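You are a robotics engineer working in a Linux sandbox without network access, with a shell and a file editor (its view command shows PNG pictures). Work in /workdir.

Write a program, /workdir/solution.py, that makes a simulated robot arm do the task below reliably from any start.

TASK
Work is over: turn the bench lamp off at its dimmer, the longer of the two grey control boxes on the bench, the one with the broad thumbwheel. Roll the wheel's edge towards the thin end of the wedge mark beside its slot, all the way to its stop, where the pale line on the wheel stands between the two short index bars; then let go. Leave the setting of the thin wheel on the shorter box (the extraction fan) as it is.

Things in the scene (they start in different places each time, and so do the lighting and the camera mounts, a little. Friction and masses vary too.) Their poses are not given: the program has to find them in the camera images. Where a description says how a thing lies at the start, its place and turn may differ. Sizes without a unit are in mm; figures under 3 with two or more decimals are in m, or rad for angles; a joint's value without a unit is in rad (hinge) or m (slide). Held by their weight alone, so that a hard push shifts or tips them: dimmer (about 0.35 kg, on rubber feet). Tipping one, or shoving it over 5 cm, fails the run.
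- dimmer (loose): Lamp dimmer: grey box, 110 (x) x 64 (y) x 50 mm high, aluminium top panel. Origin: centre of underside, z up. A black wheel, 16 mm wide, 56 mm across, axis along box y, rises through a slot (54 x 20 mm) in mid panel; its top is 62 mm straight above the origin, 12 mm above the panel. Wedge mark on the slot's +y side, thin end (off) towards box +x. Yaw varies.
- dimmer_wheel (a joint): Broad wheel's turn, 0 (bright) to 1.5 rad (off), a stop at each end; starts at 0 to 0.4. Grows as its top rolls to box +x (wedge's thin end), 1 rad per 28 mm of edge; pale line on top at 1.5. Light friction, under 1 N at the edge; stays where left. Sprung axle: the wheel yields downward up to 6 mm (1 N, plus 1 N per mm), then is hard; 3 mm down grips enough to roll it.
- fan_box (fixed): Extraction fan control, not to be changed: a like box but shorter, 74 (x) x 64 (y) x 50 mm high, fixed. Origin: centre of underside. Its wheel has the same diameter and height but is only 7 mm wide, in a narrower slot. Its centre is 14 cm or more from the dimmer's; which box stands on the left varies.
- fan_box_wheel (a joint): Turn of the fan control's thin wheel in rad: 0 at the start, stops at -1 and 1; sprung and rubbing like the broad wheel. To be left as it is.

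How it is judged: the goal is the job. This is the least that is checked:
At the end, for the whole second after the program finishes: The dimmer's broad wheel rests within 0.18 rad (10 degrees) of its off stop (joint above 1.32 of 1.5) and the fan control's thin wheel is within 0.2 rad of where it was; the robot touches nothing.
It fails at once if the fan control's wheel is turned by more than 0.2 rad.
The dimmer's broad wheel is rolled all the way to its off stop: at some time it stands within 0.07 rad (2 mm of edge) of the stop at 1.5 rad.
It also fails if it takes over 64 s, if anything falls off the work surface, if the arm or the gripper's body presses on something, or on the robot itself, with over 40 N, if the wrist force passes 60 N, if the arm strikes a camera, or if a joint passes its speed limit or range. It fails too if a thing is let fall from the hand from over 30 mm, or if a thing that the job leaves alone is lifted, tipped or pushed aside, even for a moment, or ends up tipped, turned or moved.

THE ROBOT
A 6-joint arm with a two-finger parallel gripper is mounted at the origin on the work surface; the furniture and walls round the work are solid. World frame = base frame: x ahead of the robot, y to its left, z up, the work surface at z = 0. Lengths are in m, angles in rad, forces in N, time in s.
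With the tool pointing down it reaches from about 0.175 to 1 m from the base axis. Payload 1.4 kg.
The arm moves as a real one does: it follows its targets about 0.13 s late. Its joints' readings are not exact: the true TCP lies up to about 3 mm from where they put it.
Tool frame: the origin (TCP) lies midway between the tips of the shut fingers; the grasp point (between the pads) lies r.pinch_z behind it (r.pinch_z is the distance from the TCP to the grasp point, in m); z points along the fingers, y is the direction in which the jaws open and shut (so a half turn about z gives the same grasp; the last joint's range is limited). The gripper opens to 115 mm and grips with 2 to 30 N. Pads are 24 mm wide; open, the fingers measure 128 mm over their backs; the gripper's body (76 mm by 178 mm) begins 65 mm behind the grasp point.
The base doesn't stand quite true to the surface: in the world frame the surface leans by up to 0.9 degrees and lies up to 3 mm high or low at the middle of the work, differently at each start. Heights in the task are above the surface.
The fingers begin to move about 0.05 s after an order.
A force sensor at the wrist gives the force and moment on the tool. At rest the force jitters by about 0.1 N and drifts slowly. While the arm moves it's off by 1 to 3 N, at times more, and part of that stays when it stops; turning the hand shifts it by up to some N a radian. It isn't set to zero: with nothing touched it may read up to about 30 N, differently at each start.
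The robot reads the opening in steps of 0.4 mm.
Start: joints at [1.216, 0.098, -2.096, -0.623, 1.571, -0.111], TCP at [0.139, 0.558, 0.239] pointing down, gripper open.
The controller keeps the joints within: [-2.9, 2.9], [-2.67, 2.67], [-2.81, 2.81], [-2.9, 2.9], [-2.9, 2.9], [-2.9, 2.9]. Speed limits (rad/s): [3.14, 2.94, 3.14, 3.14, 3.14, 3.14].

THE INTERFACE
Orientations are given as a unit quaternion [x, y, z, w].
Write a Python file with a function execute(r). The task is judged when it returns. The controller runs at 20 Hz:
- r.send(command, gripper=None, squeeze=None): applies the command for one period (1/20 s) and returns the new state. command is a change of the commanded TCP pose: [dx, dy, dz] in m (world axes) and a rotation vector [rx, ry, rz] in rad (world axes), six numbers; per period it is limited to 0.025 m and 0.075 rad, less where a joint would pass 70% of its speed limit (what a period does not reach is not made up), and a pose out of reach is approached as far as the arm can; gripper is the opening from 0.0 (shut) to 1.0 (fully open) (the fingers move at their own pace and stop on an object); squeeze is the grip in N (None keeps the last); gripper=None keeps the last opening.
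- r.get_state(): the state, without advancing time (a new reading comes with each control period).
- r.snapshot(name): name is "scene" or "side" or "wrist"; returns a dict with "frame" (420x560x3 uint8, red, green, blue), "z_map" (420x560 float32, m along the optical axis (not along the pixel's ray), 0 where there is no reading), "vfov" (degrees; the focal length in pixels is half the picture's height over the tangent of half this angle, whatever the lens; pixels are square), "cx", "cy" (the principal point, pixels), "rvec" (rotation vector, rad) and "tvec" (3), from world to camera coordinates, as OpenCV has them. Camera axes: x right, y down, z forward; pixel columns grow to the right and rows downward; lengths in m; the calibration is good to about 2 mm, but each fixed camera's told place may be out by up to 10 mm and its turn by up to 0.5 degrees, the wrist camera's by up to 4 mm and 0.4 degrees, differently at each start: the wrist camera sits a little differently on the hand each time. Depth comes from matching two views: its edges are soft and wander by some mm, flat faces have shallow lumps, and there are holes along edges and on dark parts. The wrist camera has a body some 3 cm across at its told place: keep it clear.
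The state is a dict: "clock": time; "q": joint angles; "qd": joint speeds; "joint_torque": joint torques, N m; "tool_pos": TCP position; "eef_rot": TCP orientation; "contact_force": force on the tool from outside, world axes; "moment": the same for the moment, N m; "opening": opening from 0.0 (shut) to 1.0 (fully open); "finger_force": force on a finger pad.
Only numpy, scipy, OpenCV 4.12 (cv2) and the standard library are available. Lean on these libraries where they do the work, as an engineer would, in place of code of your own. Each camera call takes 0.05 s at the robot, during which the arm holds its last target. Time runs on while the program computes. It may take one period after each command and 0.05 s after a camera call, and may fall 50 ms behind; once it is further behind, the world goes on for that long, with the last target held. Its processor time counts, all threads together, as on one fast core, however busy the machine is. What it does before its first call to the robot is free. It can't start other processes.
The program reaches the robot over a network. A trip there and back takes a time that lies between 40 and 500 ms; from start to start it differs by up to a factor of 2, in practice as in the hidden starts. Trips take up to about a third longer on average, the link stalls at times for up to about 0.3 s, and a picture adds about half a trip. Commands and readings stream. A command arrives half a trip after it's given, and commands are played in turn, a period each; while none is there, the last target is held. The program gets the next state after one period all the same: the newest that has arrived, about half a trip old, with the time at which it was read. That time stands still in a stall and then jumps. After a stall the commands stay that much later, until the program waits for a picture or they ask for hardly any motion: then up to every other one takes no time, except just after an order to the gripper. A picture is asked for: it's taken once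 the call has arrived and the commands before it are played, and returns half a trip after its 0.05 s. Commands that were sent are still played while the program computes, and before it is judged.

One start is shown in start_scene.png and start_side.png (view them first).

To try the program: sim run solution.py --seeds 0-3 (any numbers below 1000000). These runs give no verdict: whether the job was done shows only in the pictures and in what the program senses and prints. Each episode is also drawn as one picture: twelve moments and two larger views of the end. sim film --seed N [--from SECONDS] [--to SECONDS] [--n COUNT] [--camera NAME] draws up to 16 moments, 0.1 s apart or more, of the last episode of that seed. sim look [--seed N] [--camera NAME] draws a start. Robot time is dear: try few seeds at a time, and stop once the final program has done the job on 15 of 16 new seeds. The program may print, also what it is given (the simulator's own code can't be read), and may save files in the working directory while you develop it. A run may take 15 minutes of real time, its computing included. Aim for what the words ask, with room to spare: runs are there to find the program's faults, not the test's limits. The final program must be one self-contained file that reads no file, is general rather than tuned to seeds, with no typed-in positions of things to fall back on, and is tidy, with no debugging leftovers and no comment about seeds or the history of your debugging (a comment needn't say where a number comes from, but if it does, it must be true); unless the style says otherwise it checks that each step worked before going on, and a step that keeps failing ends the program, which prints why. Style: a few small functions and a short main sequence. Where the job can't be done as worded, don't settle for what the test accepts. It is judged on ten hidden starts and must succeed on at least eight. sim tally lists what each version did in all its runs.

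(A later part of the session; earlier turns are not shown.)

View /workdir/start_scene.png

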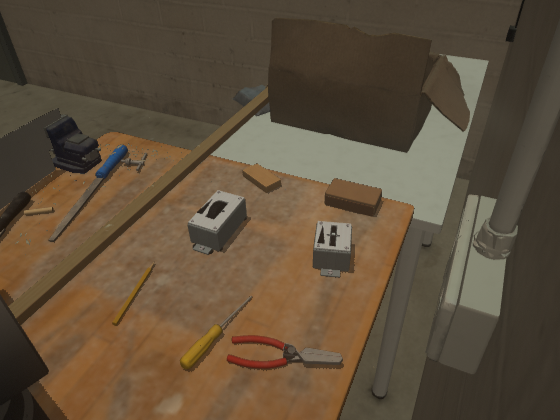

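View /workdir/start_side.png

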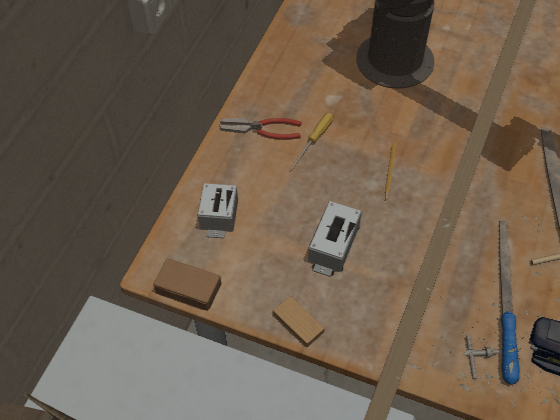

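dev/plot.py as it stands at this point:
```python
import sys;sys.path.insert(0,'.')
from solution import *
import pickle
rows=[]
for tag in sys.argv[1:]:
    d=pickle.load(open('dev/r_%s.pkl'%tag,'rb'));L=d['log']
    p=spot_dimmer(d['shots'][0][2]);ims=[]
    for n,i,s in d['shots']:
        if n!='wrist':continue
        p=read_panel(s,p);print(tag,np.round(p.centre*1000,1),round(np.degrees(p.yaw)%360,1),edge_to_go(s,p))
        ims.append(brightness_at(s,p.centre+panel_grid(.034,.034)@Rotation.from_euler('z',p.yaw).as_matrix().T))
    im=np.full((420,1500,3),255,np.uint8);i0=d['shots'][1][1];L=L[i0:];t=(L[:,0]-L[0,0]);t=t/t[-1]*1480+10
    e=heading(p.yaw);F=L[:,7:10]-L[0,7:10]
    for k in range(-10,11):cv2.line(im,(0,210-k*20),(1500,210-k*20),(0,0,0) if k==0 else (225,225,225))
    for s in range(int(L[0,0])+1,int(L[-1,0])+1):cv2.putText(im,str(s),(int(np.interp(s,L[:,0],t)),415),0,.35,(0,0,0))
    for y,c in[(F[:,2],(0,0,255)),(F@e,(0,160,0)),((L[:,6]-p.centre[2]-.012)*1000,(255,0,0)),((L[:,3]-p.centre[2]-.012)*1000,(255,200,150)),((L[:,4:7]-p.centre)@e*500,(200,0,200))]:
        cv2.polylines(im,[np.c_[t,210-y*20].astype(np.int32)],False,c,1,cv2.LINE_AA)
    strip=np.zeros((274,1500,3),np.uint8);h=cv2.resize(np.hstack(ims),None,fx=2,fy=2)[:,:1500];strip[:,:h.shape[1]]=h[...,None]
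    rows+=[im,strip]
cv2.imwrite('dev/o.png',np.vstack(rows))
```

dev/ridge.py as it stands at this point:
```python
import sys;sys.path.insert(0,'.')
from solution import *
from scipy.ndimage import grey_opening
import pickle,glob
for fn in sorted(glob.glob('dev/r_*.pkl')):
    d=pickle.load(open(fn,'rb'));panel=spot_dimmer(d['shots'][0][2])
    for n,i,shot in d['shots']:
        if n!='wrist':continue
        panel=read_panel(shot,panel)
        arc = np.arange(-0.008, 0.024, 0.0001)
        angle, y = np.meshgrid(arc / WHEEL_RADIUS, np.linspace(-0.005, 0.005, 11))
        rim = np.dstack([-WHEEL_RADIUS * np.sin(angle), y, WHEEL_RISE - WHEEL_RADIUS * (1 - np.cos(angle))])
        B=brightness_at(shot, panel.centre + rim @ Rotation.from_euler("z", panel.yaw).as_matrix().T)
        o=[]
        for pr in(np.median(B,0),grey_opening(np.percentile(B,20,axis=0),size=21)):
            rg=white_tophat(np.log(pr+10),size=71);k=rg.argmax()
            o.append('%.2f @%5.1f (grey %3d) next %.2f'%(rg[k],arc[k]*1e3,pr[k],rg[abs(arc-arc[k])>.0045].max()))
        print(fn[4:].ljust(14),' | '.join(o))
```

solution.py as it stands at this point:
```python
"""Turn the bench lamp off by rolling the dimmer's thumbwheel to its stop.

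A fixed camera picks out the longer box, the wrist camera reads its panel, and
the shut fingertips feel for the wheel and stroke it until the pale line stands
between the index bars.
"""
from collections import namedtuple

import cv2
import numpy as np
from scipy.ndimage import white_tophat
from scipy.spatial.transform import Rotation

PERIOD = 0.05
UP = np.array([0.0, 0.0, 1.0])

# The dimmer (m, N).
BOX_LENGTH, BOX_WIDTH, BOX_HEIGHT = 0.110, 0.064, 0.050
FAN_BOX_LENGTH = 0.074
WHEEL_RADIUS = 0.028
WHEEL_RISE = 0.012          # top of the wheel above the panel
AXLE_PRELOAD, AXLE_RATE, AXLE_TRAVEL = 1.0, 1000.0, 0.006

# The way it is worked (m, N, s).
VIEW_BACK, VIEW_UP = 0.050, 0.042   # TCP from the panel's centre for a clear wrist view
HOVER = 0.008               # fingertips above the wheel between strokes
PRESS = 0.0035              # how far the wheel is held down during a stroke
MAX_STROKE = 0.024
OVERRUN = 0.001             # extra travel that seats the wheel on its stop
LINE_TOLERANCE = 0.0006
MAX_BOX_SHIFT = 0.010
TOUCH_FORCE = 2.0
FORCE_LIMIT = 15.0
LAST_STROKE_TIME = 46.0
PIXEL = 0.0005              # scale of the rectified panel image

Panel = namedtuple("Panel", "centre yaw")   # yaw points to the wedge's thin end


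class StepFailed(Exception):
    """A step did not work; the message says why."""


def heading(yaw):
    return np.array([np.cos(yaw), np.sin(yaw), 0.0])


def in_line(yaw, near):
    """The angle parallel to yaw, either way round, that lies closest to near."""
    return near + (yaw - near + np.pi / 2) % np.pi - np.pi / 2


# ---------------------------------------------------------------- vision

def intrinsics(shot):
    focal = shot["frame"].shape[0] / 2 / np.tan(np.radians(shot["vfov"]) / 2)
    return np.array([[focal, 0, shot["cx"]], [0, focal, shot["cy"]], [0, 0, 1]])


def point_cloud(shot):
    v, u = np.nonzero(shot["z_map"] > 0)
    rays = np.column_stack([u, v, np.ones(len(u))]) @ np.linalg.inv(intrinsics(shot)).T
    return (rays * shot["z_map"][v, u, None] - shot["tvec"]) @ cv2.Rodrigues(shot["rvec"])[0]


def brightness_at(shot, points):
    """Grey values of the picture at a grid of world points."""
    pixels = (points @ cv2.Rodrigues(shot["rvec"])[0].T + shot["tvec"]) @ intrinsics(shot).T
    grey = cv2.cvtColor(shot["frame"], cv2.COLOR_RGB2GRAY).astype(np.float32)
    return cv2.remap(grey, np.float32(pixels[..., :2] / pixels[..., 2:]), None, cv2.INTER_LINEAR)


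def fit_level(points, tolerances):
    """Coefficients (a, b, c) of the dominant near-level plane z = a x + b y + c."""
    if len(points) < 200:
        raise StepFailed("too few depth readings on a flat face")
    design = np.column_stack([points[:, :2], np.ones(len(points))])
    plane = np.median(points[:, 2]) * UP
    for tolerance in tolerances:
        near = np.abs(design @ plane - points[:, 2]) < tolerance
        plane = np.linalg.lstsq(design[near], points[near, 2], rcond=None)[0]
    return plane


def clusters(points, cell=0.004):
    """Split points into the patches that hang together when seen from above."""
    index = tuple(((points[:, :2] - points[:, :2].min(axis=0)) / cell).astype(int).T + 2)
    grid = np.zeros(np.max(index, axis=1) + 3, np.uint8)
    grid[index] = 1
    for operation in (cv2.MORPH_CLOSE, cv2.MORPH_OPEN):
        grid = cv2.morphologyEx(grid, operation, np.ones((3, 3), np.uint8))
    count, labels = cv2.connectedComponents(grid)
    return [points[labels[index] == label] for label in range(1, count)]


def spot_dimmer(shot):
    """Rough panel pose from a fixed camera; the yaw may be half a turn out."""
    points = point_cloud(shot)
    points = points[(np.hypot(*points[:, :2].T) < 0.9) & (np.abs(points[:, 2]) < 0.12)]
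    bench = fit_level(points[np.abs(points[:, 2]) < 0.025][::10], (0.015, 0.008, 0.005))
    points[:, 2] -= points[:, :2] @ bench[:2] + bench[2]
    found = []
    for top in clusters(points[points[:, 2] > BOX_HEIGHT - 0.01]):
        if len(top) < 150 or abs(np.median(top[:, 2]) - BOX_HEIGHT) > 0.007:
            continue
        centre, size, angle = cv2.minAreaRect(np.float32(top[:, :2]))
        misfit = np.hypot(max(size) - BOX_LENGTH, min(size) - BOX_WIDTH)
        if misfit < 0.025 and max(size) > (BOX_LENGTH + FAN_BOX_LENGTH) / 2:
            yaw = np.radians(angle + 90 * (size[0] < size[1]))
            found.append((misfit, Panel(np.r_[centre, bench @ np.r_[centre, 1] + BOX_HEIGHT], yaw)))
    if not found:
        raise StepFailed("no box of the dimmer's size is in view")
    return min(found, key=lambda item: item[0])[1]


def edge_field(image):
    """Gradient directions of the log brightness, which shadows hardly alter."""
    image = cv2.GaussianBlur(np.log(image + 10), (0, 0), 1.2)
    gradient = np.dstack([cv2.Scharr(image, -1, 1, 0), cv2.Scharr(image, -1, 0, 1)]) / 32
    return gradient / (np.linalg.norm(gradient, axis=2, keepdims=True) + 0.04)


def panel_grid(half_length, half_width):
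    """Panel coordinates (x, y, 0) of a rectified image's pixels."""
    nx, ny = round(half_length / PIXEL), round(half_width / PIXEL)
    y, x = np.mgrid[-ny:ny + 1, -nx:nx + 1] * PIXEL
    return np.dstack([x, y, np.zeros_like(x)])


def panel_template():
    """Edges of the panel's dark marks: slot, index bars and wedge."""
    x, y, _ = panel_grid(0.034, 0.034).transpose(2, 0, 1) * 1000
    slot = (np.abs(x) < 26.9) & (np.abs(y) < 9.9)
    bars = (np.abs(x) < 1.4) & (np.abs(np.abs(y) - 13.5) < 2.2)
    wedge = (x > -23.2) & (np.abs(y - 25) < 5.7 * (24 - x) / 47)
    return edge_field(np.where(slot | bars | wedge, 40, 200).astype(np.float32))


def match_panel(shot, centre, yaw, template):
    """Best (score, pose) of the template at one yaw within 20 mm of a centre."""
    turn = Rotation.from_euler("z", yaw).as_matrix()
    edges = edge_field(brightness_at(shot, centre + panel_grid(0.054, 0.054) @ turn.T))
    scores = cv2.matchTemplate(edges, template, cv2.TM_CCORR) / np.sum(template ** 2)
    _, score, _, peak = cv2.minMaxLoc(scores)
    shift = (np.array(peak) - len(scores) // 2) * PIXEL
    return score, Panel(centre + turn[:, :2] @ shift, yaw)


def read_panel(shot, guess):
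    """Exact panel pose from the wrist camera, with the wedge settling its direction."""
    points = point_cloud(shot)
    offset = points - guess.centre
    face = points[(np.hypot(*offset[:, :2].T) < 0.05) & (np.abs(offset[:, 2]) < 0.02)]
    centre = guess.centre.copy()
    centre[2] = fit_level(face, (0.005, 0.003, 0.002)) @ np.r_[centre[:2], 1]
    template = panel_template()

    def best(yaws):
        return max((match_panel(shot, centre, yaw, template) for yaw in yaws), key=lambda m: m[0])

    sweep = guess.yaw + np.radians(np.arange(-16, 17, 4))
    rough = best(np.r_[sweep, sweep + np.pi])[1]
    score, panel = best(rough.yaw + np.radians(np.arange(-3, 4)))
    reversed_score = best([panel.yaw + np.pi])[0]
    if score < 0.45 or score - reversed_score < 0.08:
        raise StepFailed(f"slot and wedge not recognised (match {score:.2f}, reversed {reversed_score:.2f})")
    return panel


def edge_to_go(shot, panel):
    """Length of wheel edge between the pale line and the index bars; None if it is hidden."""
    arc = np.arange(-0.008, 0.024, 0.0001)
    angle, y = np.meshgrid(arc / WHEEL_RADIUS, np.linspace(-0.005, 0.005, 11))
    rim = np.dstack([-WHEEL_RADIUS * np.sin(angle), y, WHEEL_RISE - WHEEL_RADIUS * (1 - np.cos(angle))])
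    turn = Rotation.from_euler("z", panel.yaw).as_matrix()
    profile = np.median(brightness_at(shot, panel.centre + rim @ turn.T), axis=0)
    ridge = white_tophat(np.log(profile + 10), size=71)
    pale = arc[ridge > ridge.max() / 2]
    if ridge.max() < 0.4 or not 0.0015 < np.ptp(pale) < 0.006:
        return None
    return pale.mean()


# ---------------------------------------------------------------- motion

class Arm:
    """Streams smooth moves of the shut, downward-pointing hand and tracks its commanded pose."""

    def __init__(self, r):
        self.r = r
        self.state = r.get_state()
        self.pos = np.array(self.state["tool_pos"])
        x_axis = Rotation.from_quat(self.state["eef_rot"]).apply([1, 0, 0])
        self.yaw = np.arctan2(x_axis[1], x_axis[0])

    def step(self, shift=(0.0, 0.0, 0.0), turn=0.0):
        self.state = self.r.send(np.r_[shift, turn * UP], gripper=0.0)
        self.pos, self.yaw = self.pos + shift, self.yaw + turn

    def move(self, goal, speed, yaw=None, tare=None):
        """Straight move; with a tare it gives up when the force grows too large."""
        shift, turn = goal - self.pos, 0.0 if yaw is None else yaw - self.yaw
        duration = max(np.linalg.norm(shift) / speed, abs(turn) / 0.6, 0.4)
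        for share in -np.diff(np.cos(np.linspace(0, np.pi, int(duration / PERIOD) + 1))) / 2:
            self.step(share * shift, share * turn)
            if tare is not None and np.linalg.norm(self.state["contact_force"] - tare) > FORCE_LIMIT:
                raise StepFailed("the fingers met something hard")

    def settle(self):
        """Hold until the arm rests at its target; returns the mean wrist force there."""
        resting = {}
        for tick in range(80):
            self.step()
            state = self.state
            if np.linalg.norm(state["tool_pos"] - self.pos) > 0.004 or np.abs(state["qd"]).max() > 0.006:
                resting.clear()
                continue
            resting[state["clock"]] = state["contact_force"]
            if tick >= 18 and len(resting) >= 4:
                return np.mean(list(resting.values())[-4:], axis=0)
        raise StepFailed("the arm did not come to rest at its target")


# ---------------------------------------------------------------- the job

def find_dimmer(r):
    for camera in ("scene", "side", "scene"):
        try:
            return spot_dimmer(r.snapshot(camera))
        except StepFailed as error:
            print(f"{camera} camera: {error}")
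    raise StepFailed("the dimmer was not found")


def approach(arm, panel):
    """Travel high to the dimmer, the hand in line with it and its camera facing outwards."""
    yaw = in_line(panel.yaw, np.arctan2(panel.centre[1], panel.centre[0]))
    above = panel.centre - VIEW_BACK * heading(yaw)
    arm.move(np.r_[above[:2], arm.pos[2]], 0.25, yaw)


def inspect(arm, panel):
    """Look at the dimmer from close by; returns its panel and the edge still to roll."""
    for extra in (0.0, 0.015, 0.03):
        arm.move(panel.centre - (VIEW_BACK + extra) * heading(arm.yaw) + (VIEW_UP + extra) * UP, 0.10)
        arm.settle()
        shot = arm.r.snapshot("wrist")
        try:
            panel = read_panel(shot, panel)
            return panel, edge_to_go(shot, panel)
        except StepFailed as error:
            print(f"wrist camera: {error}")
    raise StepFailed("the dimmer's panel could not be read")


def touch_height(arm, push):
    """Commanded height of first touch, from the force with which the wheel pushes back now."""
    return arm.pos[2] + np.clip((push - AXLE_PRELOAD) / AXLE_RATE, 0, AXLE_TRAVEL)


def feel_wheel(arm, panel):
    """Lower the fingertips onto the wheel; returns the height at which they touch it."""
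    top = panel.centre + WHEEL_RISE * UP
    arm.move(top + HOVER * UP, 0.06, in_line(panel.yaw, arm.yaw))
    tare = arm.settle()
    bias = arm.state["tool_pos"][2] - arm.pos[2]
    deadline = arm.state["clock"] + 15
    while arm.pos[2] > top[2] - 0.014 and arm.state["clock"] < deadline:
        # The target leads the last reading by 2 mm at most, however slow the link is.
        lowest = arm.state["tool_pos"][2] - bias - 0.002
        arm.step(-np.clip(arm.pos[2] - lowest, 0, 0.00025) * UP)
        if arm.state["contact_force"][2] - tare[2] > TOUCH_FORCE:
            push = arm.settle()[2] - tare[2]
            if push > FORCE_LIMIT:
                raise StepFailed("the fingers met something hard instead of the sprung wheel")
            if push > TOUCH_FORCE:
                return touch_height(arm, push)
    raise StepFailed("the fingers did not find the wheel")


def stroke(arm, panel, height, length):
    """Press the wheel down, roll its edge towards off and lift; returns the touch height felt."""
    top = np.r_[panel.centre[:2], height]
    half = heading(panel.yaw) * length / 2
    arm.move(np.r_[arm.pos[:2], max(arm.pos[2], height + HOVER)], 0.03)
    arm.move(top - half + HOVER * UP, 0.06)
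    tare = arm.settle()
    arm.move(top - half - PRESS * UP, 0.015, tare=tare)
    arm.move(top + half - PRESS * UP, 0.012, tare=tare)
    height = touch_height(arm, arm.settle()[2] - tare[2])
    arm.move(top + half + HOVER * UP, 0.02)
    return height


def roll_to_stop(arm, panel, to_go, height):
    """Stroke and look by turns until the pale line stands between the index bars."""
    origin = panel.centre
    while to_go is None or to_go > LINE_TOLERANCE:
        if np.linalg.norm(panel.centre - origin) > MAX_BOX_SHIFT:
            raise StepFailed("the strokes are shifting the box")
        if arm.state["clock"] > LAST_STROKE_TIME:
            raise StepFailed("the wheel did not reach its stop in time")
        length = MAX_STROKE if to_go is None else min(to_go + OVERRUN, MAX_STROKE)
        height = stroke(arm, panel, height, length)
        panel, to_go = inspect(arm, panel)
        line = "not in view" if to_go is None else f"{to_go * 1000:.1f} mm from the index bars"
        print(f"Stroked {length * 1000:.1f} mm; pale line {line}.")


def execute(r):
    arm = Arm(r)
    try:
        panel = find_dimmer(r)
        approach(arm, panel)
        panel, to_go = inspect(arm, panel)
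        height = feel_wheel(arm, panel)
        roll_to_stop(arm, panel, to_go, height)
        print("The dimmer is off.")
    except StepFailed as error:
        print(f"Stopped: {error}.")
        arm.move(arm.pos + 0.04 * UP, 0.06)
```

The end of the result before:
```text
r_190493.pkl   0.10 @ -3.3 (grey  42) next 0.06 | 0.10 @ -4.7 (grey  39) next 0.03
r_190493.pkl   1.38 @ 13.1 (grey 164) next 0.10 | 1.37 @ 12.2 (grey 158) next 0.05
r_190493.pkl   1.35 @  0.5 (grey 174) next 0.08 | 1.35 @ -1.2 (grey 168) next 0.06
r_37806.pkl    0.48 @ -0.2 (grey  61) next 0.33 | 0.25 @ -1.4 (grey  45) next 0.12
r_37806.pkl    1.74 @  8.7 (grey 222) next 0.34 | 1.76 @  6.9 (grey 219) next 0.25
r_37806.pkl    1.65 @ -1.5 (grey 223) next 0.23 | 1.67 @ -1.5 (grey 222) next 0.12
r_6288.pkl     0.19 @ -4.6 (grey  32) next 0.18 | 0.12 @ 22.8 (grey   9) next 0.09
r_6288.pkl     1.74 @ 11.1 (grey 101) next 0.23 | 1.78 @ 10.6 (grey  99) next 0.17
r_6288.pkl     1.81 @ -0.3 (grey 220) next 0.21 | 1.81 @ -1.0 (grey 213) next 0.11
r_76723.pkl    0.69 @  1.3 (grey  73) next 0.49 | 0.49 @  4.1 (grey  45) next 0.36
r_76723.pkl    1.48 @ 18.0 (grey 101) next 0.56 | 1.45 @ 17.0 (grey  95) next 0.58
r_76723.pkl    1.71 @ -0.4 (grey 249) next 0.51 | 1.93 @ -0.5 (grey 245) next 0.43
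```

```bash
cd /workdir; cat > dev/edit.py <<'E'
s=open('solution.py').read()
def rep(a,b):
    global s
    assert s.count(a)==1,a
    s=s.replace(a,b)
rep("import white_tophat","import grey_opening, white_tophat")
rep('''    profile = np.median(brightness_at(shot, panel.centre + rim @ turn.T), axis=0)
    ridge = white_tophat(np.log(profile + 10), size=71)
    pale = arc[ridge > ridge.max() / 2]
    if ridge.max() < 0.4 or not 0.0015 < np.ptp(pale) < 0.006:
        return None
    return pale.mean()
''','''    profile = np.percentile(brightness_at(shot, panel.centre + rim @ turn.T), 20, axis=0)
    # Bands 2 to 7 mm wide are kept: glints on the ribs are thinner, patches of light wider.
    ridge = white_tophat(grey_opening(np.log(profile + 10), size=21), size=71)
    if ridge.max() < LINE_CONTRAST:
        return None
    return arc[(ridge > ridge.max() / 2) & (np.abs(arc - arc[ridge.argmax()]) < 0.004)].mean()
''')
rep("PIXEL = 0.0005 ","LINE_CONTRAST = 0.7         # least log brightness of the pale line over the wheel\nPIXEL = 0.0005 ")
rep("roll_to_stop(arm, panel, to_go, height):","roll_to_stop(arm, panel, height):")
rep("    origin = panel.centre\n","    origin = panel.centre\n    to_go = None    # the line starts out of sight, below the panel\n")
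rep("        panel, to_go = inspect(arm, panel)\n        height = feel","        panel, _ = inspect(arm, panel)\n        height = feel")
rep("roll_to_stop(arm, panel, to_go, height)","roll_to_stop(arm, panel, height)")
open('solution.py','w').write(s)
E
python3 dev/edit.py; python3 dev/plot.py 6288 190493 76723 37806; rm dev/r_*; cat solution.py dev/wrap.py > dev/run.py; sim run dev/run.py --seeds 10-13; python3 dev/ridge.py; python3 dev/plot.py $(ls dev | sed -n 's/^r_\(.*\).pkl/\1/p')
```

```text
6288 [414.2 -15.4  49.2] 338.1 None
6288 [414.1 -15.8  49.1] 338.1 0.011649999999999883
6288 [414.8 -16.7  49.1] 338.1 -0.00015000000000004766
190493 [514.2  32.   50.3] 4.1 None
190493 [514.2  32.   50.3] 4.1 0.013399999999999872
190493 [514.7  32.   50.3] 4.1 -0.00025000000000004706
76723 [ 484.2 -191.3   48.9] 2.7 None
76723 [ 484.2 -191.3   48.9] 2.7 0.018149999999999843
76723 [ 486.2 -191.7   48.9] 2.7 0.0003499999999999493
37806 [ 411.  -206.4   44.9] 330.1 None
37806 [ 411.2 -207.1   44.9] 330.1 0.007799999999999905
37806 [ 411.2 -207.1   44.9] 330.1 -0.00020000000000004736
seed 10: ran (33.07 s, 0.39 s of it while the program computed)
  peaks (forces smoothed over 0.04 s; joint_speed as a share of its limit): {'wrist_N': 5.84, 'joint_speed': 0.29}
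  printed:
    Stroked 24.0 mm; pale line 8.1 mm from the index bars.
    Stroked 9.1 mm; pale line -0.1 mm from the index bars.
    The dimmer is off.
    tag 54222
seed 11: ran (30.88 s, 0.39 s of it while the program computed)
  peaks (forces smoothed over 0.04 s; joint_speed as a share of its limit): {'wrist_N': 7.3, 'joint_speed': 0.28}
  printed:
    Stroked 24.0 mm; pale line 12.6 mm from the index bars.
    Stroked 13.6 mm; pale line -0.0 mm from the index bars.
    The dimmer is off.
    tag 127150
seed 12: ran (33.67 s, 0.41 s of it while the program computed)
  peaks (forces smoothed over 0.04 s; joint_speed as a share of its limit): {'wrist_N': 5.89, 'joint_speed': 0.36}
  printed:
    Stroked 24.0 mm; pale line 9.5 mm from the index bars.
    Stroked 10.5 mm; pale line 0.5 mm from the index bars.
    The dimmer is off.
    tag 65536
seed 13: ran (30.85 s, 0.38 s of it while the program computed)
  peaks (forces smoothed over 0.04 s; joint_speed as a share of its limit): {'wrist_N': 7.04, 'joint_speed': 0.34}
  printed:
    Stroked 24.0 mm; pale line 7.9 mm from the index bars.
    Stroked 8.9 mm; pale line 0.2 mm from the index bars.
    The dimmer is off.
    tag 40064
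seed 10 drawn, picture: /workdir/pics/film_17_10.png
seed 11 drawn, picture: /workdir/pics/film_17_11.png
seed 12 drawn, picture: /workdir/pics/film_17_12.png
seed 13 drawn, picture: /workdir/pics/film_17_13.png
4 run
r_127150.pkl   0.27 @ 19.4 (grey  24) next 0.12 | 0.10 @ 18.4 (grey  18) next 0.08
r_127150.pkl   1.76 @ 11.8 (grey 172) next 0.30 | 1.75 @ 11.6 (grey 165) next 0.25
r_127150.pkl   1.72 @ -1.2 (grey 208) next 0.21 | 1.74 @ -1.3 (grey 207) next 0.13
r_40064.pkl    0.28 @  0.8 (grey  68) next 0.12 | 0.20 @ -0.8 (grey  62) next 0.06
r_40064.pkl    1.47 @  7.2 (grey 213) next 0.15 | 1.24 @  6.6 (grey 163) next 0.09
r_40064.pkl    1.37 @ -0.2 (grey 231) next 0.14 | 1.37 @ -0.8 (grey 226) next 0.08
r_54222.pkl    0.51 @ -0.4 (grey  37) next 0.21 | 0.31 @ -1.6 (grey  26) next 0.16
r_54222.pkl    1.88 @  7.8 (grey 192) next 0.24 | 1.88 @  7.1 (grey 186) next 0.18
r_54222.pkl    1.77 @ -0.6 (grey 213) next 0.19 | 1.75 @ -1.2 (grey 208) next 0.12
r_65536.pkl    0.35 @  1.1 (grey  48) next 0.28 | 0.17 @ -3.8 (grey  45) next 0.17
r_65536.pkl    1.86 @ 10.3 (grey 241) next 0.44 | 1.86 @  8.4 (grey 240) next 0.36
r_65536.pkl    1.68 @  0.7 (grey 244) next 0.40 | 1.72 @ -0.4 (grey 239) next 0.28
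127150 [530.6  22.6  44.7] 341.6 None
127150 [530.6  22.6  44.7] 341.6 0.012599999999999873
127150 [530.6  22.6  44.7] 341.6 -4.85722573273506e-17
40064 [ 527.4 -133.2   51.7] 1.7 None
40064 [ 527.4 -133.2   51.8] 1.7 0.007949999999999903
40064 [ 527.4 -133.2   51.7] 1.7 0.0002499999999999499
54222 [482.5 130.   51.5] 1.9 None
54222 [482.5 130.   51.6] 1.9 0.008099999999999902
54222 [483.5 130.   51.6] 1.9 -5.000000000004827e-05
65536 [ 531.6 -238.8   55.5] 356.3 None
65536 [ 531.6 -238.8   55.5] 356.3 0.009499999999999894
65536 [ 533.1 -238.9   55.5] 356.3 0.0005499999999999481
```

```bash
cd /workdir; python3 dev/plot.py 65536 127150
```

View /workdir/dev/o.png

View /workdir/pics/film_17_12.png

```text
65536 [ 531.6 -238.8   55.5] 356.3 None
65536 [ 531.6 -238.8   55.5] 356.3 0.009499999999999894
65536 [ 533.1 -238.9   55.5] 356.3 0.0005499999999999481
127150 [530.6  22.6  44.7] 341.6 None
127150 [530.6  22.6  44.7] 341.6 0.012599999999999873
127150 [530.6  22.6  44.7] 341.6 -4.85722573273506e-17
```

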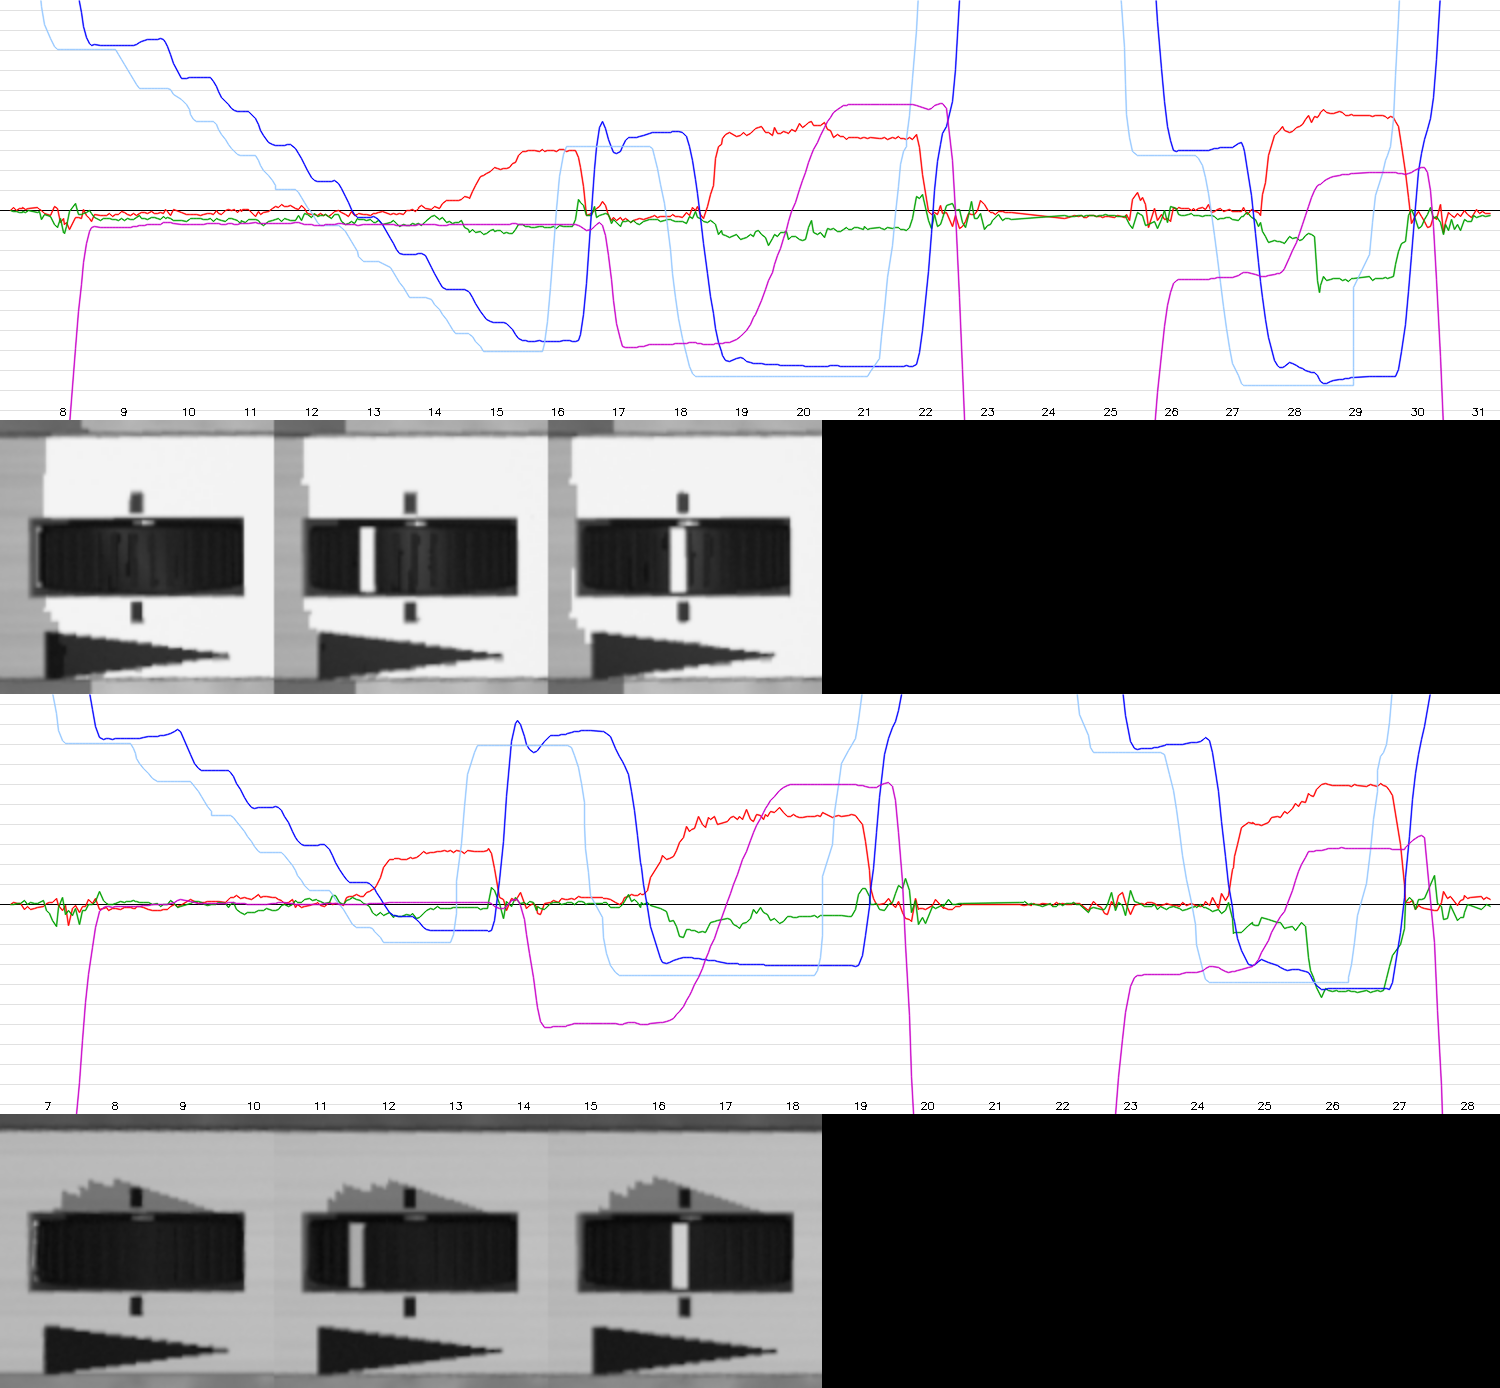

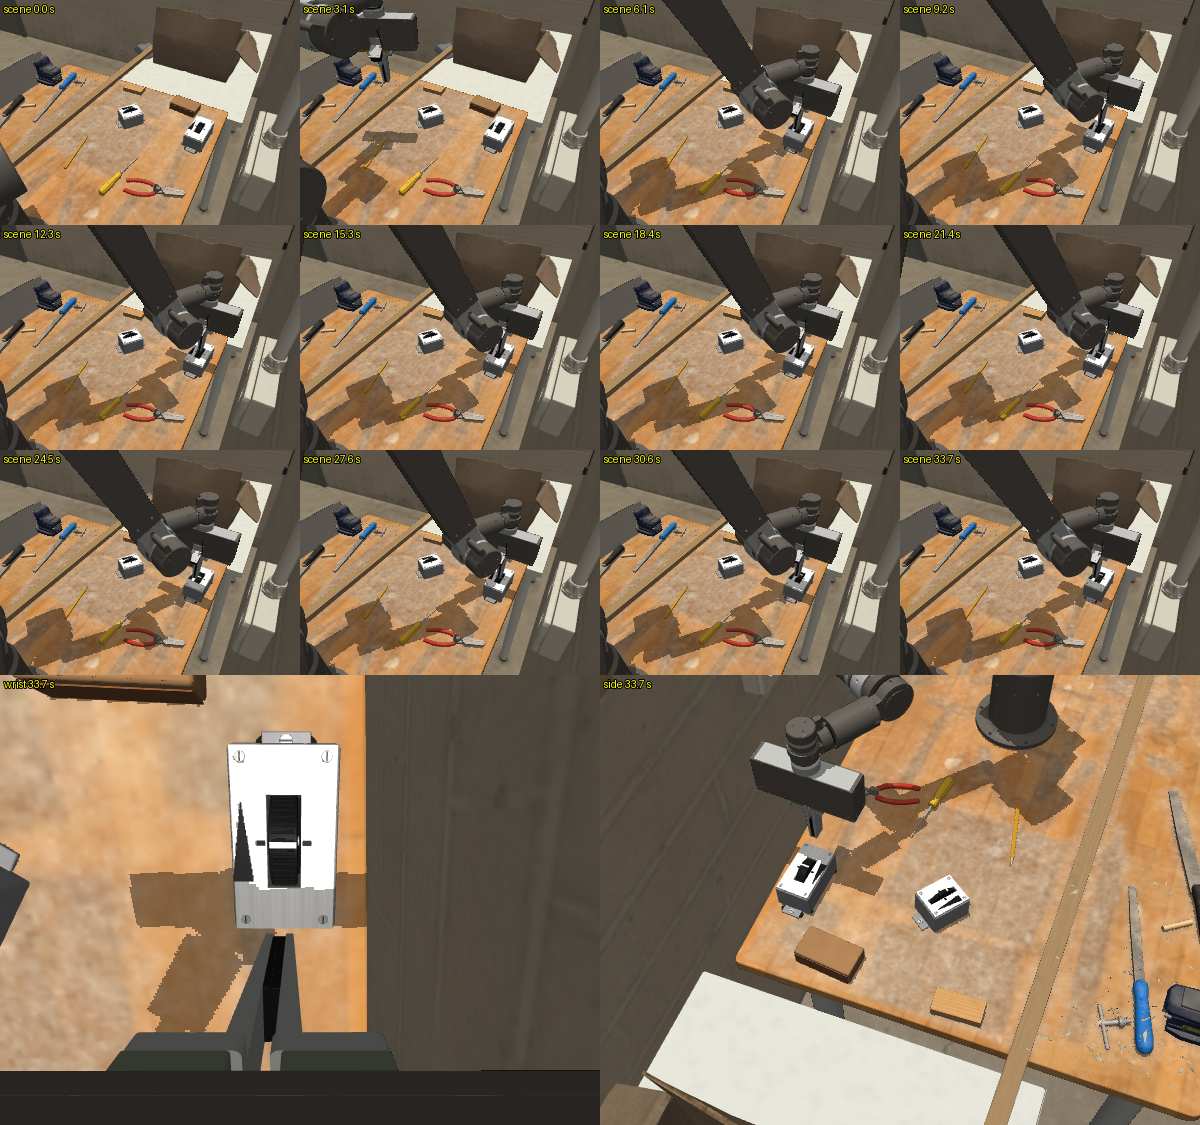

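```bash
cd /workdir; sed -i 's/{to_go \* 1000:.1f} mm from/{abs(to_go) * 1000:.1f} mm from/' solution.py; sed -n 1,45p solution.py; md5sum solution.py; sim run solution.py --seeds 100-107
```

```text
"""Turn the bench lamp off by rolling the dimmer's thumbwheel to its stop.

A fixed camera picks out the longer box, the wrist camera reads its panel, and
the shut fingertips feel for the wheel and stroke it until the pale line stands
between the index bars.
"""
from collections import namedtuple

import cv2
import numpy as np
from scipy.ndimage import grey_opening, white_tophat
from scipy.spatial.transform import Rotation

PERIOD = 0.05
UP = np.array([0.0, 0.0, 1.0])

# The dimmer (m, N).
BOX_LENGTH, BOX_WIDTH, BOX_HEIGHT = 0.110, 0.064, 0.050
FAN_BOX_LENGTH = 0.074
WHEEL_RADIUS = 0.028
WHEEL_RISE = 0.012          # top of the wheel above the panel
AXLE_PRELOAD, AXLE_RATE, AXLE_TRAVEL = 1.0, 1000.0, 0.006

# The way it is worked (m, N, s).
VIEW_BACK, VIEW_UP = 0.050, 0.042   # TCP from the panel's centre for a clear wrist view
HOVER = 0.008               # fingertips above the wheel between strokes
PRESS = 0.0035              # how far the wheel is held down during a stroke
MAX_STROKE = 0.024
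OVERRUN = 0.001             # extra travel that seats the wheel on its stop
LINE_TOLERANCE = 0.0006
MAX_BOX_SHIFT = 0.010
TOUCH_FORCE = 2.0
FORCE_LIMIT = 15.0
LAST_STROKE_TIME = 46.0
LINE_CONTRAST = 0.7         # least log brightness of the pale line over the wheel
PIXEL = 0.0005              # scale of the rectified panel image

Panel = namedtuple("Panel", "centre yaw")   # yaw points to the wedge's thin end


class StepFailed(Exception):
    """A step did not work; the message says why."""


def heading(yaw):
aa6bc300e6583773410d36a005926beb  solution.py
seed 100: ran (31.72 s, 0.39 s of it while the program computed)
  peaks (forces smoothed over 0.04 s; joint_speed as a share of its limit): {'wrist_N': 6.19, 'joint_speed': 0.31}
  printed:
    Stroked 24.0 mm; pale line 17.3 mm from the index bars.
    Stroked 18.3 mm; pale line 0.0 mm from the index bars.
    The dimmer is off.
seed 101: ran (32.65 s, 0.38 s of it while the program computed)
  peaks (forces smoothed over 0.04 s; joint_speed as a share of its limit): {'wrist_N': 6.67, 'joint_speed': 0.38}
  printed:
    Stroked 24.0 mm; pale line 17.0 mm from the index bars.
    Stroked 18.0 mm; pale line 0.4 mm from the index bars.
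    The dimmer is off.
seed 102: ran (29.07 s, 0.38 s of it while the program computed)
  peaks (forces smoothed over 0.04 s; joint_speed as a share of its limit): {'wrist_N': 6.9, 'joint_speed': 0.3}
  printed:
    Stroked 24.0 mm; pale line 16.2 mm from the index bars.
    Stroked 17.2 mm; pale line 0.1 mm from the index bars.
    The dimmer is off.
seed 103: ran (34.67 s, 0.38 s of it while the program computed)
  peaks (forces smoothed over 0.04 s; joint_speed as a share of its limit): {'wrist_N': 6.29, 'joint_speed': 0.32}
  printed:
    Stroked 24.0 mm; pale line 13.7 mm from the index bars.
    Stroked 14.7 mm; pale line 0.2 mm from the index bars.
    The dimmer is off.
seed 104: ran (30.55 s, 0.39 s of it while the program computed)
  peaks (forces smoothed over 0.04 s; joint_speed as a share of its limit): {'wrist_N': 6.55, 'joint_speed': 0.3}
  printed:
    Stroked 24.0 mm; pale line 10.0 mm from the index bars.
    Stroked 11.0 mm; pale line 0.2 mm from the index bars.
    The dimmer is off.
seed 105: ran (29.82 s, 0.38 s of it while the program computed)
  peaks (forces smoothed over 0.04 s; joint_speed as a share of its limit): {'wrist_N': 6.09, 'joint_speed': 0.3}
  printed:
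    Stroked 24.0 mm; pale line 16.4 mm from the index bars.
    Stroked 17.4 mm; pale line 0.0 mm from the index bars.
    The dimmer is off.
seed 106: ran (33.1 s, 0.38 s of it while the program computed)
  peaks (forces smoothed over 0.04 s; joint_speed as a share of its limit): {'wrist_N': 6.07, 'joint_speed': 0.43}
  printed:
    Stroked 24.0 mm; pale line 19.2 mm from the index bars.
    Stroked 20.2 mm; pale line 0.5 mm from the index bars.
    The dimmer is off.
seed 107: ran (30.75 s, 0.38 s of it while the program computed)
  peaks (forces smoothed over 0.04 s; joint_speed as a share of its limit): {'wrist_N': 5.66, 'joint_speed': 0.32}
  printed:
    Stroked 24.0 mm; pale line 9.0 mm from the index bars.
    Stroked 10.0 mm; pale line 0.0 mm from the index bars.
    The dimmer is off.
seed 100 drawn, picture: /workdir/pics/film_25_100.png
seed 101 drawn, picture: /workdir/pics/film_25_101.png
seed 102 drawn, picture: /workdir/pics/film_25_102.png
seed 103 drawn, picture: /workdir/pics/film_25_103.png
seed 104 drawn, picture: /workdir/pics/film_25_104.png
seed 105 drawn, picture: /workdir/pics/film_25_105.png
seed 106 drawn, picture: /workdir/pics/film_25_106.png
seed 107 drawn, picture: /workdir/pics/film_25_107.png
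8 run
```

```bash
cd /workdir; sim run solution.py --seeds 108-115 | grep -v drawn; python3 - <<'E'
import cv2,glob,numpy as np
T=[];S=[]
for s in range(100,116):
    im=cv2.imread(glob.glob(f'pics/film_*_{s}.png')[0])
    t=cv2.resize(im[715:955,165:405],None,fx=1.6,fy=1.6,interpolation=cv2.INTER_CUBIC);cv2.putText(t,str(s),(5,25),0,.8,(0,255,255),2);T.append(t)
    S.append(cv2.resize(im[675:1125,600:1200],(440,330)))
g=lambda T:np.vstack([np.hstack(T[i:i+4]) for i in range(0,16,4)])
cv2.imwrite('dev/o.png',g(T));cv2.imwrite('dev/o2.png',g(S))
E
sim tally
```

View /workdir/dev/o.png

View /workdir/dev/o2.png

```text
seed 108: ran (30.25 s, 0.4 s of it while the program computed)
  peaks (forces smoothed over 0.04 s; joint_speed as a share of its limit): {'wrist_N': 6.3, 'joint_speed': 0.3}
  printed:
    Stroked 24.0 mm; pale line 12.6 mm from the index bars.
    Stroked 13.6 mm; pale line 0.5 mm from the index bars.
    The dimmer is off.
seed 109: ran (30.25 s, 0.36 s of it while the program computed)
  peaks (forces smoothed over 0.04 s; joint_speed as a share of its limit): {'wrist_N': 6.5, 'joint_speed': 0.41}
  printed:
    Stroked 24.0 mm; pale line 7.8 mm from the index bars.
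    Stroked 8.8 mm; pale line 0.3 mm from the index bars.
    The dimmer is off.
seed 110: ran (31.72 s, 0.39 s of it while the program computed)
  peaks (forces smoothed over 0.04 s; joint_speed as a share of its limit): {'wrist_N': 6.63, 'joint_speed': 0.35}
  printed:
    Stroked 24.0 mm; pale line 14.0 mm from the index bars.
    Stroked 15.0 mm; pale line 0.4 mm from the index bars.
    The dimmer is off.
seed 111: ran (31.21 s, 0.41 s of it while the program computed)
  peaks (forces smoothed over 0.04 s; joint_speed as a share of its limit): {'wrist_N': 5.99, 'joint_speed': 0.31}
  printed:
    Stroked 24.0 mm; pale line 16.4 mm from the index bars.
    Stroked 17.4 mm; pale line 0.1 mm from the index bars.
    The dimmer is off.
seed 112: ran (32.75 s, 0.37 s of it while the program computed)
  peaks (forces smoothed over 0.04 s; joint_speed as a share of its limit): {'wrist_N': 6.65, 'joint_speed': 0.21}
  printed:
    Stroked 24.0 mm; pale line 10.8 mm from the index bars.
    Stroked 11.8 mm; pale line 0.4 mm from the index bars.
    The dimmer is off.
seed 113: ran (32.66 s, 0.38 s of it while the program computed)
  peaks (forces smoothed over 0.04 s; joint_speed as a share of its limit): {'wrist_N': 6.64, 'joint_speed': 0.33}
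  printed:
    Stroked 24.0 mm; pale line 11.0 mm from the index bars.
    Stroked 12.0 mm; pale line 0.4 mm from the index bars.
    The dimmer is off.
seed 114: ran (31.1 s, 0.38 s of it while the program computed)
  peaks (forces smoothed over 0.04 s; joint_speed as a share of its limit): {'wrist_N': 6.42, 'joint_speed': 0.33}
  printed:
    Stroked 24.0 mm; pale line 17.7 mm from the index bars.
    Stroked 18.7 mm; pale line 0.2 mm from the index bars.
    The dimmer is off.
seed 115: ran (31.88 s, 0.4 s of it while the program computed)
  peaks (forces smoothed over 0.04 s; joint_speed as a share of its limit): {'wrist_N': 6.21, 'joint_speed': 0.42}
  printed:
    Stroked 24.0 mm; pale line 13.7 mm from the index bars.
    Stroked 14.7 mm; pale line 0.1 mm from the index bars.
    The dimmer is off.
8 run
version 1, dev/grab.py: 4 runs, on seeds 0-3; peak wrist force 0 N, highest fall 0 mm, largest shift of a thing to be left alone 0 mm
version 2, dev/p2.py: 3 runs, on seeds 0-2; peak wrist force 1 N, highest fall 0 mm, largest shift of a thing to be left alone 0 mm
version 3, dev/run.py: 2 runs, on seeds 0-1; peak wrist force 6 N, highest fall 0 mm, largest shift of a thing to be left alone 0 mm
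version 4, dev/run.py: 4 runs, on seeds 2-5; peak wrist force 7 N, highest fall 0 mm, largest shift of a thing to be left alone 0 mm
version 5, dev/run.py: 4 runs, on seeds 10-13; peak wrist force 7 N, highest fall 0 mm, largest shift of a thing to be left alone 0 mm
version 6, solution.py as it stands: 16 runs, on seeds 100-115; peak wrist force 7 N, highest fall 0 mm, largest shift of a thing to be left alone 0 mm
```

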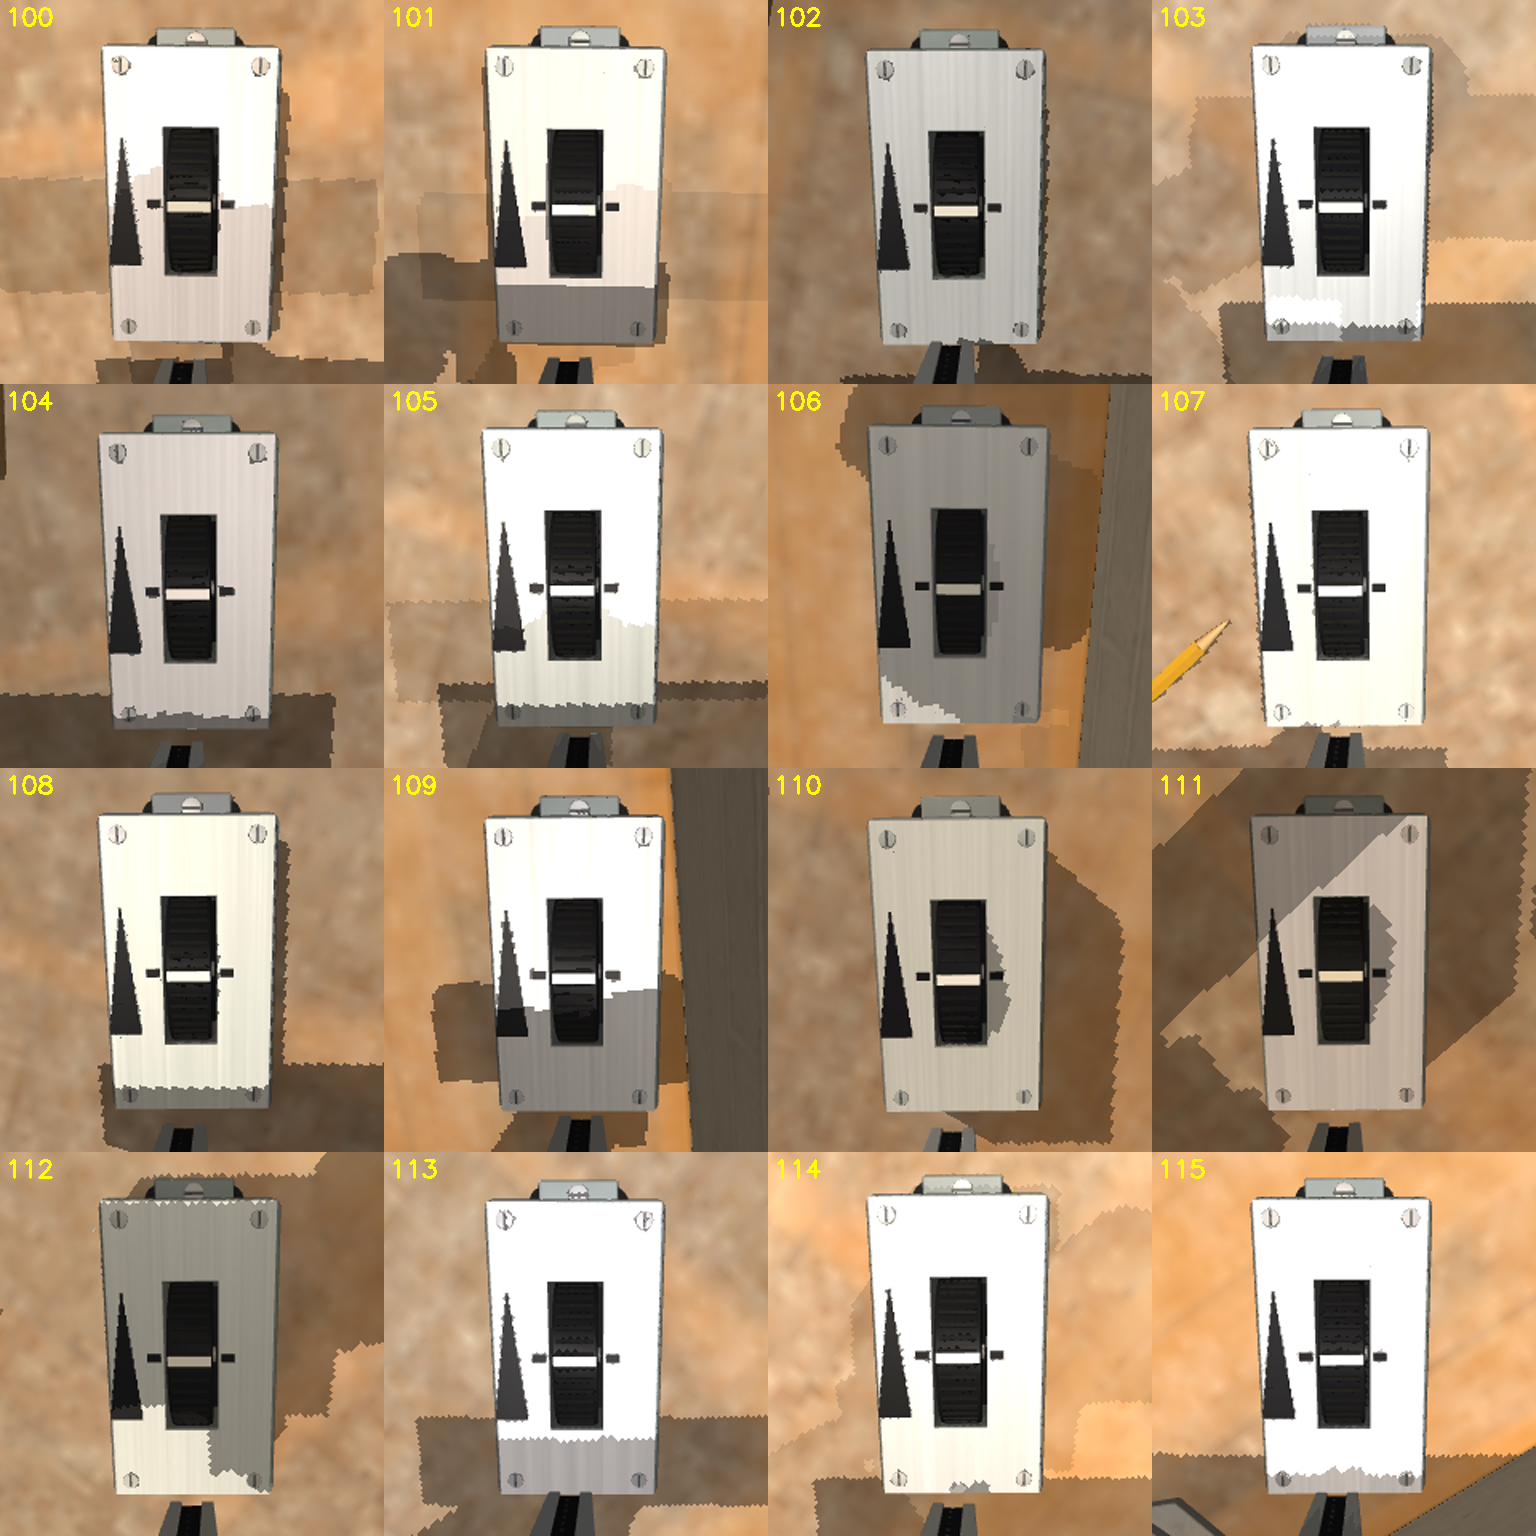

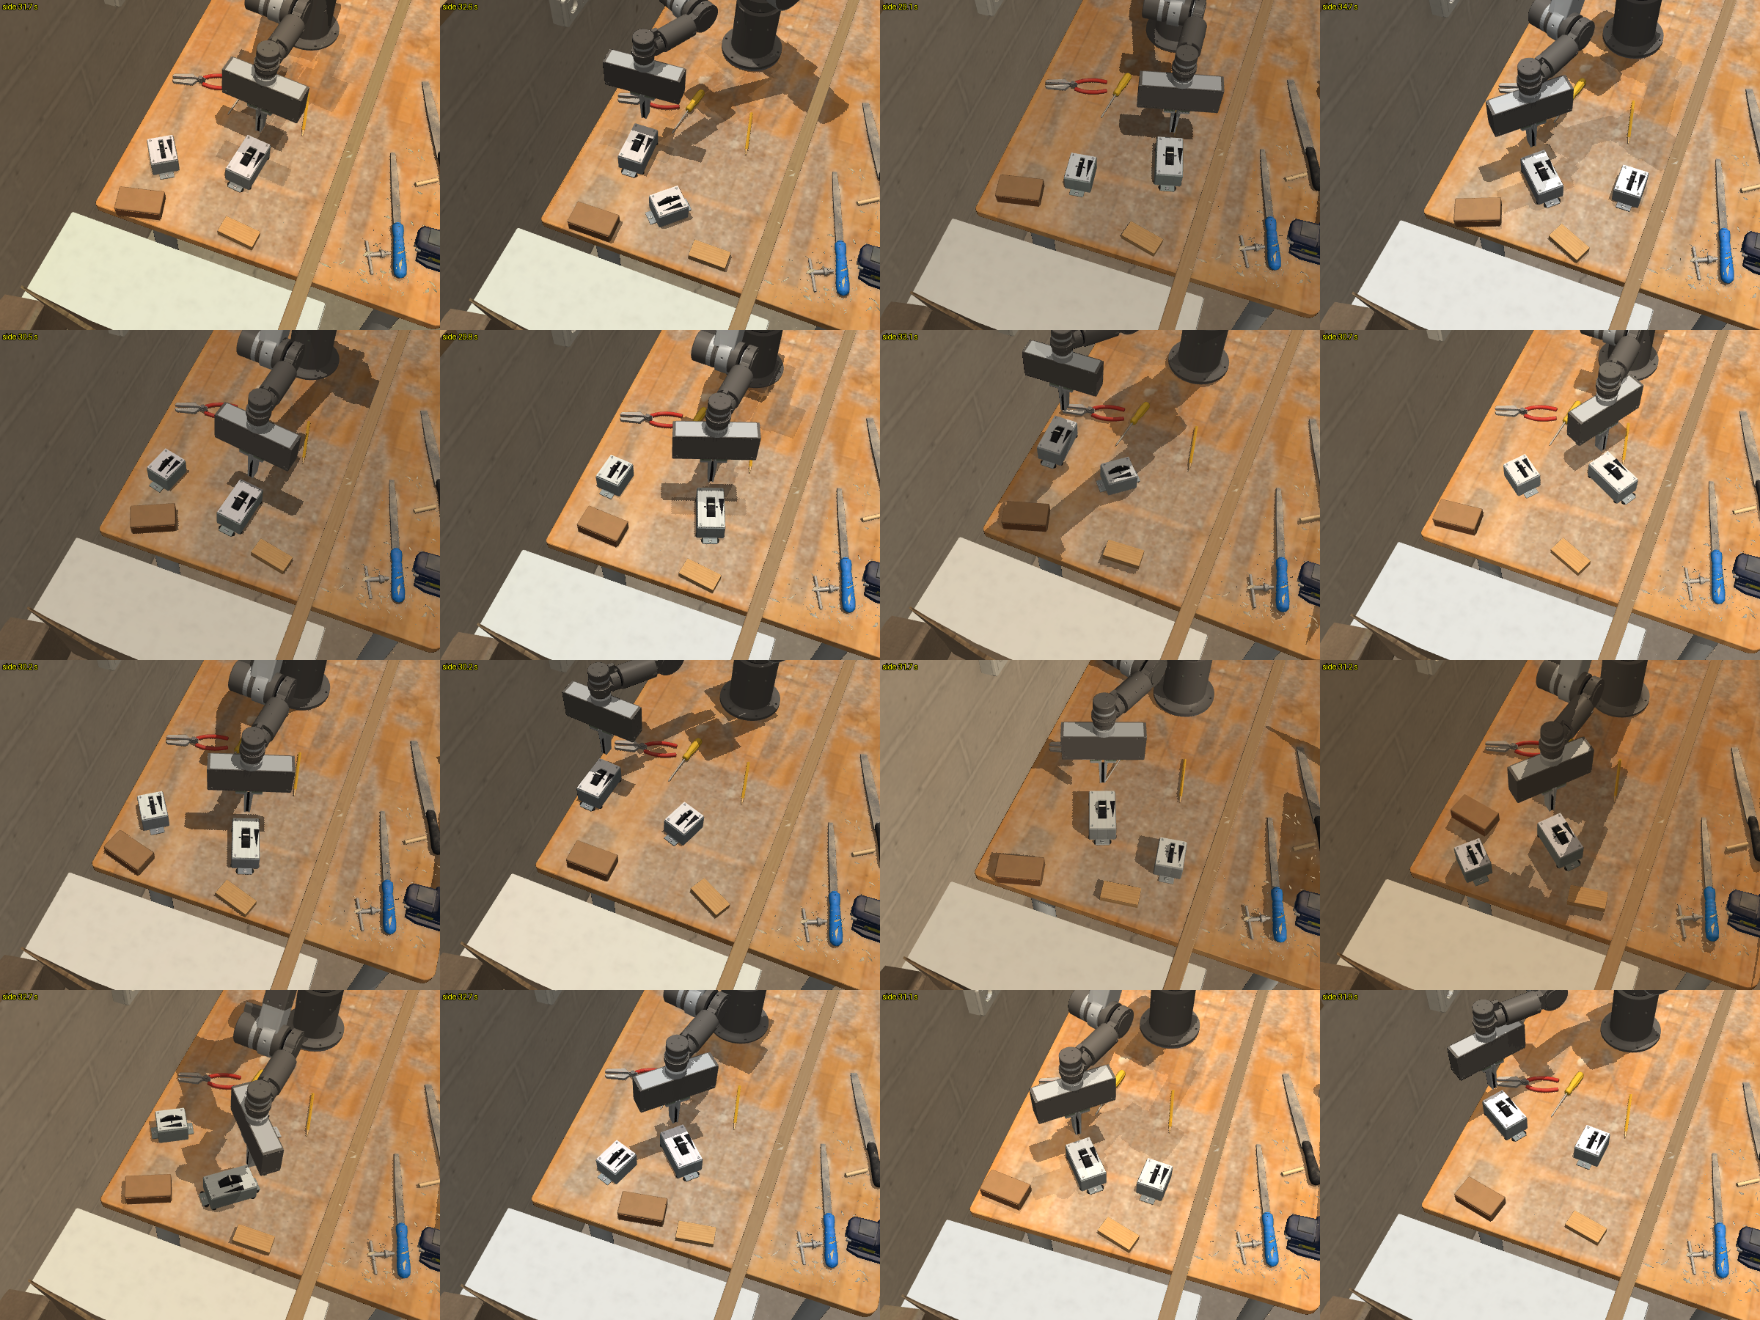

